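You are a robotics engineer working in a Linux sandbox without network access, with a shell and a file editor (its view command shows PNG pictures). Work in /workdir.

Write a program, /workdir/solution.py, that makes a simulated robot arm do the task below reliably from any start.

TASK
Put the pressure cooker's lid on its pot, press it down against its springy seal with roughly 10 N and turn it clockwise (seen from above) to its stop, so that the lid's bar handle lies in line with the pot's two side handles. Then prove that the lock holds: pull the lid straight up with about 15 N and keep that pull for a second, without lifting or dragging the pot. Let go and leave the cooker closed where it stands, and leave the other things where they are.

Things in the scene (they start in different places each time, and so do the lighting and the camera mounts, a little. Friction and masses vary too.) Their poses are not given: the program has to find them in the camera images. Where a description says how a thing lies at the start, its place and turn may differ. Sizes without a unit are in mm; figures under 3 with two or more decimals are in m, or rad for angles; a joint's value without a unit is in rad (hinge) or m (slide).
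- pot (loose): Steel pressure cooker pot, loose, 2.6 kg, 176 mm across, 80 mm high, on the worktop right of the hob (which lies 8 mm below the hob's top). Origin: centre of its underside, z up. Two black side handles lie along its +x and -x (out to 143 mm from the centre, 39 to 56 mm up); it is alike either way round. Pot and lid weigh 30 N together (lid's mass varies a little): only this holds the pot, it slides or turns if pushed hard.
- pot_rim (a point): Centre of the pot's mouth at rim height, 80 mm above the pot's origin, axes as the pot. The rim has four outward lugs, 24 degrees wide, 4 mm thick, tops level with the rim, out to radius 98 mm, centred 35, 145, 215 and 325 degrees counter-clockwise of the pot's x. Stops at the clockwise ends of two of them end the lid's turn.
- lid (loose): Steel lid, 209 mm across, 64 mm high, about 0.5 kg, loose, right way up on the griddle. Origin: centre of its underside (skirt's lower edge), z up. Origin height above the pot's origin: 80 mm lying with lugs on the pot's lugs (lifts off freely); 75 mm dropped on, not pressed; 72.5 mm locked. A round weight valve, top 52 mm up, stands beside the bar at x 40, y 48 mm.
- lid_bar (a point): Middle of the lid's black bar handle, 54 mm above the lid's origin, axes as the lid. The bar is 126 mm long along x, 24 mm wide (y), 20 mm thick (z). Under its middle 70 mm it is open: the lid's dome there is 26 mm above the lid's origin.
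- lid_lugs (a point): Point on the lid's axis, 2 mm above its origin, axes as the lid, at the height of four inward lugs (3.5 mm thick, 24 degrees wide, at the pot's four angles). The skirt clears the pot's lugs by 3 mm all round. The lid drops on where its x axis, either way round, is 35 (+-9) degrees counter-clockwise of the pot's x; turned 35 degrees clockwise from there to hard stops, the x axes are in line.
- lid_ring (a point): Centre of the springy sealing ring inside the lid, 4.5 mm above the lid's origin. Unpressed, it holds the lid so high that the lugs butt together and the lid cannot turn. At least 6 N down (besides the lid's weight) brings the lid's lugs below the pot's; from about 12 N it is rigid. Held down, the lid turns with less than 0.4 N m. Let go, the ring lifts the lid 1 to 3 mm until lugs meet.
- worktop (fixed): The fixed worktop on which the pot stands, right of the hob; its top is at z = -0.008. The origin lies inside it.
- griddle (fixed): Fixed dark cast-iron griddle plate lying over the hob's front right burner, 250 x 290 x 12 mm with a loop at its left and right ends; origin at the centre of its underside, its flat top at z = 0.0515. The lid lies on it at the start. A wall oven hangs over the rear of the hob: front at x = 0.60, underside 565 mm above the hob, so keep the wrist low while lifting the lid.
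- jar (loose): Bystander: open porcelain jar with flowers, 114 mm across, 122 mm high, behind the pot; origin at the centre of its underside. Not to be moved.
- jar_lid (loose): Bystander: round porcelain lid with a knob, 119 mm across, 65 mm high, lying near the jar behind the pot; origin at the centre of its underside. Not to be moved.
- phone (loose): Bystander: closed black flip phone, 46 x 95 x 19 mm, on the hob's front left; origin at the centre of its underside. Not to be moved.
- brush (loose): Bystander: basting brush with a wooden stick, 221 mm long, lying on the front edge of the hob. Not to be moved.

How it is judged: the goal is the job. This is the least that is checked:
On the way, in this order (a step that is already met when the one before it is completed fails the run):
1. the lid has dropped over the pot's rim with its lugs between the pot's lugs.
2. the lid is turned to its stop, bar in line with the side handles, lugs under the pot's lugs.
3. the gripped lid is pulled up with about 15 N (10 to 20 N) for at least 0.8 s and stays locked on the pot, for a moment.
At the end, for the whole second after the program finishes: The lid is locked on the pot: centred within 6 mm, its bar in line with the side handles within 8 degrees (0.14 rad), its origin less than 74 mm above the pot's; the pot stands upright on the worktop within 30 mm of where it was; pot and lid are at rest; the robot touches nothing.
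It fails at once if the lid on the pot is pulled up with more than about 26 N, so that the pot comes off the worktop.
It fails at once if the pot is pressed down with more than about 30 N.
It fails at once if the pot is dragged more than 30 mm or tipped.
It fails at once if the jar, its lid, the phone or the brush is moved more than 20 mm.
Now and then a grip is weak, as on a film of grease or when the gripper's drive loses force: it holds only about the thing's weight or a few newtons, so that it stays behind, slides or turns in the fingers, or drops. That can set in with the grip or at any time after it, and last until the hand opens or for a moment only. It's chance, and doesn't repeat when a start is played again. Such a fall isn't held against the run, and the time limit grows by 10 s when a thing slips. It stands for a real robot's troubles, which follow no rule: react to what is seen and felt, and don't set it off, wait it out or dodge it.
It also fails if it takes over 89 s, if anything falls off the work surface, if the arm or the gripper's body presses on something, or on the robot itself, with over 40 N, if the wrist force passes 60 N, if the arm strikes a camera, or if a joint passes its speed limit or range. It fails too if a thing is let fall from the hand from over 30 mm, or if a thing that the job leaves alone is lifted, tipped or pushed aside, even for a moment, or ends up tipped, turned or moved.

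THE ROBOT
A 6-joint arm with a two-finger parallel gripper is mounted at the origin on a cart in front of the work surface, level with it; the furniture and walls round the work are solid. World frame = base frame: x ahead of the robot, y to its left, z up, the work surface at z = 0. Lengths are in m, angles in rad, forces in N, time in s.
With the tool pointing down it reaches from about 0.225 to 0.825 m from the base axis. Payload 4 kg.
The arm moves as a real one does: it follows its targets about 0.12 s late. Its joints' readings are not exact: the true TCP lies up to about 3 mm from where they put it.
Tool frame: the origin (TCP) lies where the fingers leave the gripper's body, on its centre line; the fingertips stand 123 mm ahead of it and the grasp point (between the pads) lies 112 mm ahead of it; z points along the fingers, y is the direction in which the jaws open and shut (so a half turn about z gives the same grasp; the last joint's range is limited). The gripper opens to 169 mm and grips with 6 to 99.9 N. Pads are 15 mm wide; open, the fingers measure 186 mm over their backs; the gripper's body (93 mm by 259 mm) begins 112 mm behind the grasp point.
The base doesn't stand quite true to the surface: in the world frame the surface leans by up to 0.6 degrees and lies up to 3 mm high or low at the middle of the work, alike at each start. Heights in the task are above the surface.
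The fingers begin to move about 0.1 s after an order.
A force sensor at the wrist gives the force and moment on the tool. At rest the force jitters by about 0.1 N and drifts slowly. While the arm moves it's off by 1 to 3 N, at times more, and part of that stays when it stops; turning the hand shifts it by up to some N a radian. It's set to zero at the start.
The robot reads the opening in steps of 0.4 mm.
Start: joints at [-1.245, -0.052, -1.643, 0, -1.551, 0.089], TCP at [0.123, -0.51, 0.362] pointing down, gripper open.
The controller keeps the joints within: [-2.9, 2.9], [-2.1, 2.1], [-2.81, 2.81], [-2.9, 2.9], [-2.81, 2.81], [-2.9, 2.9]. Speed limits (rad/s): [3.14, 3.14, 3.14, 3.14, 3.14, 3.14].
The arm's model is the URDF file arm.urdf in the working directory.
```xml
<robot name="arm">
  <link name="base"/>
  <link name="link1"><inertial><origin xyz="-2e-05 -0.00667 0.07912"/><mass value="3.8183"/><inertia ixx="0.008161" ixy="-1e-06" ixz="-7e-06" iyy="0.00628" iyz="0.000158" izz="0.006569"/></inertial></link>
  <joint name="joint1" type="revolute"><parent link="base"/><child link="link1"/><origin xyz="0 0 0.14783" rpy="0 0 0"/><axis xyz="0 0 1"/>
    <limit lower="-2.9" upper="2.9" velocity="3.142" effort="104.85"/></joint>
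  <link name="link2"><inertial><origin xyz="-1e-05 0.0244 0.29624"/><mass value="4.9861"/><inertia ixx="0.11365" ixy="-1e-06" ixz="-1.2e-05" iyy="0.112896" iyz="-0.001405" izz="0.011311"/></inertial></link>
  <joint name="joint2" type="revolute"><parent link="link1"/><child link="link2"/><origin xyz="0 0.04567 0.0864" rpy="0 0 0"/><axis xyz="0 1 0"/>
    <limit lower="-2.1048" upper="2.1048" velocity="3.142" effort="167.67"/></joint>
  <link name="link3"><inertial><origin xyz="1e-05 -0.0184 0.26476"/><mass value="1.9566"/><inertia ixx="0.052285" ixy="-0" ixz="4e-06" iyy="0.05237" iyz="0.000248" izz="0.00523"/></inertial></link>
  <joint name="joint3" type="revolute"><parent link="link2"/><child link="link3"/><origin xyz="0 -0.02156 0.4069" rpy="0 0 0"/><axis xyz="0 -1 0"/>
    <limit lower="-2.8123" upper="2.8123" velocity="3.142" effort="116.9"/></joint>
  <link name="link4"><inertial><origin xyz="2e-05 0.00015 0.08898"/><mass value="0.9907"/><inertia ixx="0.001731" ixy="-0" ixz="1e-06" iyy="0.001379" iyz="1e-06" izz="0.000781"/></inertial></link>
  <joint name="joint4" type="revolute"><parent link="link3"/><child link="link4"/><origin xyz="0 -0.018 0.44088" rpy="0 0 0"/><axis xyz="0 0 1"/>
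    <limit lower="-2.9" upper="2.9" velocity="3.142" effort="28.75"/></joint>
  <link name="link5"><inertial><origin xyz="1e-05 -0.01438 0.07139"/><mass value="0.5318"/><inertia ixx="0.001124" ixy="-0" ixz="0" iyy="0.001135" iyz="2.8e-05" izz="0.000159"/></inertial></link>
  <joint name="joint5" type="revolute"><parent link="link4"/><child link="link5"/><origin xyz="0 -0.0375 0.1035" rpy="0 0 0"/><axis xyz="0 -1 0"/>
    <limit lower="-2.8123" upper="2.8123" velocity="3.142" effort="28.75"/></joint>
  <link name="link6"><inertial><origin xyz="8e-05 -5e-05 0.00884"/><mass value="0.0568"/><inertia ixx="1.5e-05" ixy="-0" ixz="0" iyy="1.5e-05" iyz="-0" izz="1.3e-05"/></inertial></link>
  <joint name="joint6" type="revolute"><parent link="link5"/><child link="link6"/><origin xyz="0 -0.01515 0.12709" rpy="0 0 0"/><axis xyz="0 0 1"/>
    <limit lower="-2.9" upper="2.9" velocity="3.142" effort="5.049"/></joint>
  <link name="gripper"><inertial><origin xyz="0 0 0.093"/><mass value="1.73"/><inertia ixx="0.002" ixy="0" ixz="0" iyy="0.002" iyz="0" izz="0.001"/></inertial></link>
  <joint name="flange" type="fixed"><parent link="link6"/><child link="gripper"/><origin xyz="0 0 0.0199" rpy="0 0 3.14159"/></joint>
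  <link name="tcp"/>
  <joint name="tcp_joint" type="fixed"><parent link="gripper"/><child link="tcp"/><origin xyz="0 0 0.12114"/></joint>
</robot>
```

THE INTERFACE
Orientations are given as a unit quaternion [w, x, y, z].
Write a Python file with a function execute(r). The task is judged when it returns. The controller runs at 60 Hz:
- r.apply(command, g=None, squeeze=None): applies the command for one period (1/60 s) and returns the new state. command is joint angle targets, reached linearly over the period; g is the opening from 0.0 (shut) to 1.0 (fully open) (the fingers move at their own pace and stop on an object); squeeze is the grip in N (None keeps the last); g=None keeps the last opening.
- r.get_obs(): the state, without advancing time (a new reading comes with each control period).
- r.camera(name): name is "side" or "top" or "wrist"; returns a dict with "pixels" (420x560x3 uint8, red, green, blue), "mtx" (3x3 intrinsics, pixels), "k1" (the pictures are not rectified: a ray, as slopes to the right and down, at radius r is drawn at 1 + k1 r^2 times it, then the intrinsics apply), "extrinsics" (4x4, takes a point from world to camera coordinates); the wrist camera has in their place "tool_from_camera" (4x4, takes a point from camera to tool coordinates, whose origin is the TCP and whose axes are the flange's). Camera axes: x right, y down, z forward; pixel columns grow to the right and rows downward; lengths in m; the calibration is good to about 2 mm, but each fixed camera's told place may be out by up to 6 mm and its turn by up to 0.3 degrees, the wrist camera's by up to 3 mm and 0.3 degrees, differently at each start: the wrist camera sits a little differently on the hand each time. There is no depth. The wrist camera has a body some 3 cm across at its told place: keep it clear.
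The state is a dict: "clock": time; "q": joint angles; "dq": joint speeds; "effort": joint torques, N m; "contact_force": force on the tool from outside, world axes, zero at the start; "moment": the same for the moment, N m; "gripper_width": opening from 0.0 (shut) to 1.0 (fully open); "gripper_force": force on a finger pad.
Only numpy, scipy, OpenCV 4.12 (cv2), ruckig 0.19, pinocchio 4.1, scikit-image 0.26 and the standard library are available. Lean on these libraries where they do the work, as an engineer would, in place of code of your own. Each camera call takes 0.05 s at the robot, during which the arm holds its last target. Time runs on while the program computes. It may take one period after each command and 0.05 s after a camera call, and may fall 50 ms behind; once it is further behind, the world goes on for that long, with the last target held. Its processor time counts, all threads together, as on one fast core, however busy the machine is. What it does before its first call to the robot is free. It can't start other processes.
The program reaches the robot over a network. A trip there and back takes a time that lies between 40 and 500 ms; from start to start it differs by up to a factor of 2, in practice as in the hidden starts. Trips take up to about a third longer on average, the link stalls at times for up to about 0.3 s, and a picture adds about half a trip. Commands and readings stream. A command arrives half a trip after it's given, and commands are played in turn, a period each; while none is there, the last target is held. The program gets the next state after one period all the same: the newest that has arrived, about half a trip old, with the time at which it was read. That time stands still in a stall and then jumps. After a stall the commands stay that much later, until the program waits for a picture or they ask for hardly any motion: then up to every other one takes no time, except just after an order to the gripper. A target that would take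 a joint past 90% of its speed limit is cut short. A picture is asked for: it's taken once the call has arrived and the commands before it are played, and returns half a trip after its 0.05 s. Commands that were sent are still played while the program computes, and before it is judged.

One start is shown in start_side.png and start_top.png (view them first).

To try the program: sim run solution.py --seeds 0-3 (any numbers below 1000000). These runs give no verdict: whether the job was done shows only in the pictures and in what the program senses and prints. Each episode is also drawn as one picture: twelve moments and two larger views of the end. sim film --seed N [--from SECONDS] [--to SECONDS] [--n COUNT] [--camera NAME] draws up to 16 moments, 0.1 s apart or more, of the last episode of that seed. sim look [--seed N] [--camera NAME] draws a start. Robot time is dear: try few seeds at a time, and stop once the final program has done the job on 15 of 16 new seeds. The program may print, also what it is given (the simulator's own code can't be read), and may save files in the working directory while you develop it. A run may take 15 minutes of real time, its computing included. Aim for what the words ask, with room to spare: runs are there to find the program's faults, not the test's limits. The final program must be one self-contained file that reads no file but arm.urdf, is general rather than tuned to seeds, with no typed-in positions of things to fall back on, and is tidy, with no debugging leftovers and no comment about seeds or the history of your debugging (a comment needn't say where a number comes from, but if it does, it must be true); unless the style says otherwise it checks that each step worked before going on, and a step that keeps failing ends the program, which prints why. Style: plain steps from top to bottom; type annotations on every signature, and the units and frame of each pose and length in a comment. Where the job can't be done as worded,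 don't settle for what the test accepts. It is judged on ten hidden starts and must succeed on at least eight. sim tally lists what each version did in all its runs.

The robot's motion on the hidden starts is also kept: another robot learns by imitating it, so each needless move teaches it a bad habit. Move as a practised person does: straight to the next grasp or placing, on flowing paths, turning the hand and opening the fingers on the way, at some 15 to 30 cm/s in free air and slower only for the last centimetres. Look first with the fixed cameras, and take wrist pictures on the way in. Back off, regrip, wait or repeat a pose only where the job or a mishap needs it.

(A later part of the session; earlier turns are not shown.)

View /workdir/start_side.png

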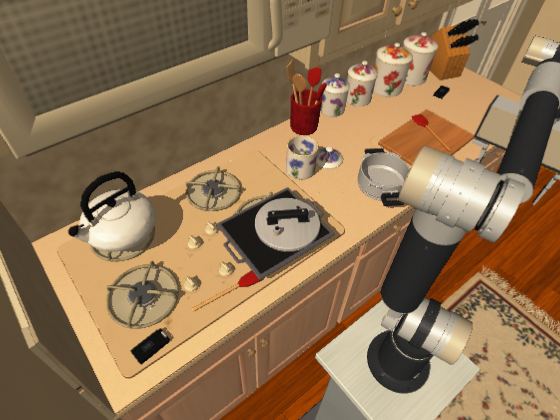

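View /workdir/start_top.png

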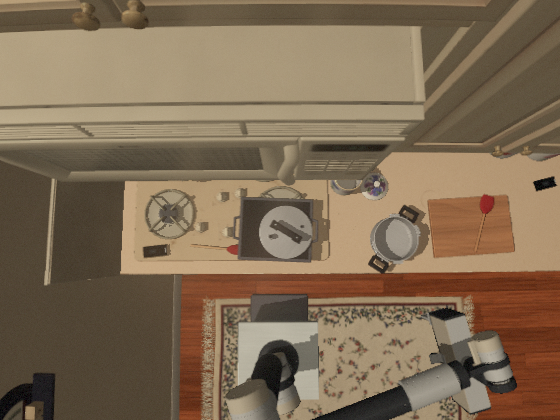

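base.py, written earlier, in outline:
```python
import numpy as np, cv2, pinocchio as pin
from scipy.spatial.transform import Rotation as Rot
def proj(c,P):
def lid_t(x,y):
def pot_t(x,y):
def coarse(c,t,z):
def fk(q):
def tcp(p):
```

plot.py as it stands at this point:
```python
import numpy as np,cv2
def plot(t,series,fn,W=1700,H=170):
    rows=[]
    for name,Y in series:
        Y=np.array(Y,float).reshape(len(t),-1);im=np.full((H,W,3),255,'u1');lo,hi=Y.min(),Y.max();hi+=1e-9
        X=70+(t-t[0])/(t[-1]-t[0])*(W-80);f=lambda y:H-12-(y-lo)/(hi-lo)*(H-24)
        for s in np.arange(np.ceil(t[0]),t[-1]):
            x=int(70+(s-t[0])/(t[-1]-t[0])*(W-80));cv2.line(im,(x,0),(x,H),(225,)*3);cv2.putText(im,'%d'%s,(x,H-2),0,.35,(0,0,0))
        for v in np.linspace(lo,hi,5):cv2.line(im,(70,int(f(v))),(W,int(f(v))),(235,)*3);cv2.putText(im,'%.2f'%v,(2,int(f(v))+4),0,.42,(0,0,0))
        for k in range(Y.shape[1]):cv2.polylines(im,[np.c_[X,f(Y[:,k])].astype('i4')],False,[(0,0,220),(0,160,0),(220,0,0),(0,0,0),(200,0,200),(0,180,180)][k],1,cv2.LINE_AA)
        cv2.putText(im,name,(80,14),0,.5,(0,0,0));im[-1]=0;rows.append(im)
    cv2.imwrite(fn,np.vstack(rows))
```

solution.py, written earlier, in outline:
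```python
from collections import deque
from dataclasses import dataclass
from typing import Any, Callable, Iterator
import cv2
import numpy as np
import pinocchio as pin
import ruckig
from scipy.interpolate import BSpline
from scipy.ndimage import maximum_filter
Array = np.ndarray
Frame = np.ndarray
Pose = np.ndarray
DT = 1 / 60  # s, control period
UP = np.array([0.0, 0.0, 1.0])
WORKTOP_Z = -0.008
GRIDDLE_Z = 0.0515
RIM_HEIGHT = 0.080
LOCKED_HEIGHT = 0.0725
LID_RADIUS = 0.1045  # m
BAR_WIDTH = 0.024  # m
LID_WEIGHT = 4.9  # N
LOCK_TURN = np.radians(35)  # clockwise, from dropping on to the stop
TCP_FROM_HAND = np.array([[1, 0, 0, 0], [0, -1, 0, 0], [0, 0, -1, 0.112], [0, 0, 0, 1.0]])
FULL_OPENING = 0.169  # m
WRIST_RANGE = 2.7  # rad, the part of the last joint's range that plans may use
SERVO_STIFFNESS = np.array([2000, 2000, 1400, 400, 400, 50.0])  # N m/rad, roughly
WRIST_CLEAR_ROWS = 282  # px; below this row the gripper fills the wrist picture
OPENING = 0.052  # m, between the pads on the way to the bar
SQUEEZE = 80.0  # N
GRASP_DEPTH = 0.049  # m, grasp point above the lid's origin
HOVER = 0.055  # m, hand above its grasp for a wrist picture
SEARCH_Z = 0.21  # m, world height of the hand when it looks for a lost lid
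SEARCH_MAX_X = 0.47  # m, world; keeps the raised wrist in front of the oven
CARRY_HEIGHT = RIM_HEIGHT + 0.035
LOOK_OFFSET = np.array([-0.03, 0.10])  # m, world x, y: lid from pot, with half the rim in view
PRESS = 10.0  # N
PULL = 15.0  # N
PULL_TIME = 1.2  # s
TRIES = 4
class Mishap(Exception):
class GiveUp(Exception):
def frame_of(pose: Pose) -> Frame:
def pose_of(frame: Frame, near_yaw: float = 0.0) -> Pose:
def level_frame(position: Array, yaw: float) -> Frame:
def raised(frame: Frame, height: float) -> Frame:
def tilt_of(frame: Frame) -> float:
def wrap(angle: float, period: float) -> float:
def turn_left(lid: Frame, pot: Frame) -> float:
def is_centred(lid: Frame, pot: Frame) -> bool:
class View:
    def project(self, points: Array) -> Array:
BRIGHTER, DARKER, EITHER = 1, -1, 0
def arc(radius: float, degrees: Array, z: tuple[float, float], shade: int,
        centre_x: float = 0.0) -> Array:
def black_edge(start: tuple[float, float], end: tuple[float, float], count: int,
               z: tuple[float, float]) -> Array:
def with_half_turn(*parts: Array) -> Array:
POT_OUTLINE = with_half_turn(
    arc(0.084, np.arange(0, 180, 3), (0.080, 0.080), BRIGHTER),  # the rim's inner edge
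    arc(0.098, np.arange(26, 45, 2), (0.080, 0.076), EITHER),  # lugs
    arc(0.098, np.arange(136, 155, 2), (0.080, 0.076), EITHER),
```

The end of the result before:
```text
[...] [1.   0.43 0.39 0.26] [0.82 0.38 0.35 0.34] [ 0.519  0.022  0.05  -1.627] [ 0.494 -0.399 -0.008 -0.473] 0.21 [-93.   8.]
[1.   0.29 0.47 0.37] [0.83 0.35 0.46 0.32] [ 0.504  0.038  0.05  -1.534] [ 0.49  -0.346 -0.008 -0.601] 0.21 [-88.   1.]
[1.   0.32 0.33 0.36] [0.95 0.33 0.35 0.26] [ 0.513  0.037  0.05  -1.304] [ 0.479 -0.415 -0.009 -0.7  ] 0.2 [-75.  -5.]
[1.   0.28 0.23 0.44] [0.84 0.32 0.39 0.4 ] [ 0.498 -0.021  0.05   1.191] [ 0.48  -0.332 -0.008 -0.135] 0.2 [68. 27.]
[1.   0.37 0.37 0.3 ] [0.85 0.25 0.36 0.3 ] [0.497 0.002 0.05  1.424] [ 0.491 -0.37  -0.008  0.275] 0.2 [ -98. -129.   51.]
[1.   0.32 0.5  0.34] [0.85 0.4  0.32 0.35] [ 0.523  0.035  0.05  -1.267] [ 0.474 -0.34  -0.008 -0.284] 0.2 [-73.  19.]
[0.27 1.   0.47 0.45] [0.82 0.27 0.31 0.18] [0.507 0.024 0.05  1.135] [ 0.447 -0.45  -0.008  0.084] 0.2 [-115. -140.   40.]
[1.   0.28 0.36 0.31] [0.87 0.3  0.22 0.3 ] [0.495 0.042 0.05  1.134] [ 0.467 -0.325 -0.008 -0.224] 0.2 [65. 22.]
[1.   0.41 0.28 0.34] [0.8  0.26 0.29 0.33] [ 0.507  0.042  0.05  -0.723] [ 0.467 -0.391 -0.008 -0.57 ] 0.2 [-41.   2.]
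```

```bash
cd /workdir; mkdir -p logs; cat > dev.py <<'E'
import sys,pickle,time,zlib
sys.path.insert(0,'.')
import numpy as np
import solution as S
FAULT=None
class Link:
    def __init__(s,r):s.r=r;s.log=[];s.pics=[];s.stage='';s.t0=0;s.n={};s.marks=[];s.st={}
    def get_obs(s):return s.r.get_obs()
    def apply(s,q,g=None,sq=None):
        if FAULT:g,sq=FAULT(s,q,g,sq)
        o=s.r.apply(q,g,sq);s.log.append((s.stage,q.copy(),g,o,s.robot.zero.copy()));return o
    def camera(s,n):
        c=s.r.camera(n);s.pics.append((s.stage,n,c,s.r.get_obs()));return c
def execute(r):
    L=Link(r);fits=[]
    def wrap(n):
        f=getattr(S,n)
        def g(robot,*a):
            L.robot=robot;old=L.stage;L.stage=n;L.t0=robot.state['clock'];L.n[n]=L.n.get(n,0)+1;i=len(L.log);t0=L.t0
            try: out=f(robot,*a);L.marks.append((n,t0,a,out))
            finally:
                ex='';seg=L.log[i:]
                if seg and n in('press','turn','pull','release','lower_onto','grasp'):
                    F=np.array([l[3]['contact_force']-l[4] for l in seg]);M=np.array([l[3]['moment'][2] for l in seg])
                    ex=f' Fz {F[:,2].min():.1f}..{F[:,2].max():.1f} end {F[-1,2]:.1f} lat {np.hypot(*F[:,:2].T).max():.1f}'
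                    if n=='turn':ex+=f' Mz med {np.median(M):.2f} end {M[-1]:.2f} left {np.degrees(S.turn_left(robot.hand()@a[0],a[1])):.1f}'
                    if n in('press','turn'):ex+=f' h {S.lid_height(robot,*a)*1e3:.1f}'
                    if n=='pull':ex+=f' in10-20 {((F[:,2]<-10)&(F[:,2]>-20)).sum()/60:.1f}s'
                print(f'{t0:5.1f} {n}{ex}');L.stage=old
            if n=='carry':print('      grip',(S.pose_of(out[0])*[1e3,1e3,1e3,57.3,57.3,57.3]).round(1),'sup',fits[-7:])
            if n in('approach','search'):print('      lid',(S.pose_of(out)*[1e3,1e3,1e3,57.3,57.3,57.3]).round(1),'sup',max(fits),len(fits))
            if n=='check_closed':print('      rel',((out[0]-out[1])[:3,3]*1e3).round(1),'left',np.degrees(S.turn_left(*out[:2])).round(1),'pot moved',((S.pose_of(out[1])-S.pose_of(a[1],S.pose_of(out[1])[3]))*[1e3,1e3,1e3,57.3,0,0])[:4].round(1),fits)
            fits.clear();return out
        setattr(S,n,g)
    for n in 'survey approach search grasp carry lower_onto press turn check_closed pull release put_back'.split():wrap(n)
    f0=S.fit
    def fit(*a):
        o=f0(*a);fits.append(round(o[1],2));return o
    S.fit=fit
    try:S.execute(L)
    finally:
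        k=f'{zlib.crc32(L.pics[0][2]["extrinsics"].round(4).tobytes())%10000:04d}';print('log',k)
        pickle.dump(dict(log=L.log,pics=L.pics,marks=L.marks),open(f'logs/{k}.pkl','wb'))
E
cat > pl.py <<'E'
import pickle,sys
from base import *;from plot import plot
d=pickle.load(open(f'logs/{sys.argv[1]}.pkl','rb'));a,b=map(float,sys.argv[2:4])
L=[l for l in d['log'] if a<l[3]['clock']<b];t=np.array([l[3]['clock'] for l in L]);G=lambda n:np.array([l[3][n] for l in L])
H=np.array([fk(q) for q in G('q')]);C=np.array([fk(l[1]) for l in L]);M=(H@[0,0,.112,1])[:,:3]*1e3;P=(C@[0,0,.112,1])[:,:3]*1e3
Y=lambda H:np.degrees(np.unwrap(np.arctan2(H[:,1,0],H[:,0,0])))
plot(t,[('z cmd,meas',np.c_[P[:,2],M[:,2]]),('xy',M[:,:2]-M[-1,:2]),('speed',np.r_[0,np.linalg.norm(np.diff(P,axis=0),axis=1)*60]),('yaw',np.c_[Y(C),Y(H)]),('tilt',np.degrees(H[:,:2,2])),('F',G('contact_force')-[l[4] for l in L]),('Mxy',G('moment')[:,:2]),('Mz',G('moment')[:,2]),('w,gf',np.c_[G('gripper_width').clip(0,.4)*169,G('gripper_force')])],'pics/p.png',H=160)
E
sim run dev.py --seeds 0-2
```

```text
seed 0: ran (20.45 s, 0.38 s of it while the program computed)
  peaks (forces smoothed over 0.04 s; joint_speed as a share of its limit): {'wrist_N': 15.5, 'joint_speed': 0.5}
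  printed:
      0.0 survey
      0.2 approach
          lid [5.143e+02 6.860e+01 4.730e+01 5.850e+01 2.000e-01 1.000e-01] sup 0.95 1
      4.0 grasp Fz -1.4..2.8 end 2.3 lat 6.8
      5.4 carry
          grip [  1.3  -2.3 -50.2  -0.   -0.1  -0.3] sup [0.82, 0.69, 0.74, 0.82, 0.66, 0.69, 0.93]
      8.6 lower_onto Fz -6.1..-2.3 end -4.4 lat 11.0
      9.8 press Fz -6.9..8.8 end 8.8 lat 2.4 h 71.5
     11.4 turn Fz 8.9..11.7 end 11.1 lat 3.0 Mz med 0.27 end 0.37 left 0.6 h 70.6
     13.5 check_closed
          rel [ 1.4  0.2 68.9] left 0.7 pot moved [-0.5  1.3  1.  -0.6] [0.91, 1.0, 1.0, 0.14, 0.14, 0.14]
     13.7 pull Fz -15.4..11.2 end -15.3 lat 4.3 in10-20 1.8s
     16.7 release Fz -15.4..1.2 end -0.1 lat 2.9
     18.7 check_closed
          rel [ 0.7  0.3 71. ] left 0.7 pot moved [0.9 0.4 0.3 0.2] [0.97, 1.0, 0.41, 0.31, 0.14, 0.07]
    The lid is locked and held the pull.
    log 4648
seed 1: ran (18.97 s, 0.38 s of it while the program computed)
  peaks (forces smoothed over 0.04 s; joint_speed as a share of its limit): {'wrist_N': 16.12, 'joint_speed': 0.22}
  printed:
      0.0 survey
      0.1 approach
          lid [ 5.08e+02 -3.31e+01  4.60e+01 -7.11e+01  3.00e-01 -0.00e+00] sup 0.96 1
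      3.6 grasp Fz -0.9..2.0 end 1.3 lat 4.3
      5.1 carry
          grip [  0.5   0.6 -49.3  -0.2   0.   -0.2] sup [0.86, 0.86, 0.76, 0.86, 0.86, 0.86, 1.0]
      7.5 lower_onto Fz -7.0..-2.7 end -5.9 lat 5.6
      8.8 press Fz -6.0..8.8 end 8.8 lat 2.3 h 70.7
     10.3 turn Fz 8.8..11.3 end 10.4 lat 2.9 Mz med 0.22 end 0.33 left 1.0 h 70.0
     12.2 check_closed
          rel [ 1.1  1.2 68.4] left 0.6 pot moved [ 0.4 -1.2  1.7  0.1] [0.93, 0.8, 0.87, 0.8, 0.1, 0.03]
     12.4 pull Fz -15.4..10.7 end -15.4 lat 4.2 in10-20 1.8s
     15.3 release Fz -15.4..1.4 end 1.4 lat 4.2
     17.2 check_closed
          rel [ 0.8  0.3 69.4] left 0.5 pot moved [0.9 0.4 1.  0.2] [0.96, 0.97, 0.97, 0.13, 0.1, 0.03]
    The lid is locked and held the pull.
    log 1707
seed 2: ran (19.82 s, 0.38 s of it while the program computed)
  peaks (forces smoothed over 0.04 s; joint_speed as a share of its limit): {'wrist_N': 16.2, 'joint_speed': 0.5}
  printed:
      0.0 survey
      0.1 approach
          lid [5.01e+02 3.82e+01 4.59e+01 6.88e+01 2.00e-01 3.00e-01] sup 0.97 1
      3.8 grasp Fz -1.3..2.8 end 1.9 lat 7.6
      5.3 carry
          grip [  0.2  -2.6 -50.6   0.2  -0.2   0.6] sup [0.81, 0.82, 0.83, 0.83, 0.85, 0.77, 1.0]
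      8.2 lower_onto Fz -6.9..-2.9 end -5.5 lat 6.9
      9.5 press Fz -6.6..8.7 end 8.7 lat 2.6 h 69.9
     11.0 turn Fz 8.5..10.7 end 9.6 lat 2.9 Mz med 0.23 end 0.33 left 1.1 h 69.4
     13.0 check_closed
          rel [ 2.4 -1.8 69.4] left 0.8 pot moved [-0.3  1.9  0.6 -0.4] [0.91, 1.0, 0.43, 0.34, 0.29, 0.19]
     13.2 pull Fz -15.5..10.1 end -15.5 lat 3.8 in10-20 1.8s
     16.1 release Fz -15.6..1.3 end 1.3 lat 3.1
     18.1 check_closed
          rel [ 2.4 -2.1 71. ] left 1.3 pot moved [ 0.4 -0.3 -0.1  0.2] [0.94, 1.0, 0.54, 0.29, 0.14, 0.15]
    The lid is locked and held the pull.
    log 2520
seed 0 drawn, picture: /workdir/pics/film_23_0.png
seed 1 drawn, picture: /workdir/pics/film_23_1.png
seed 2 drawn, picture: /workdir/pics/film_23_2.png
3 run
```

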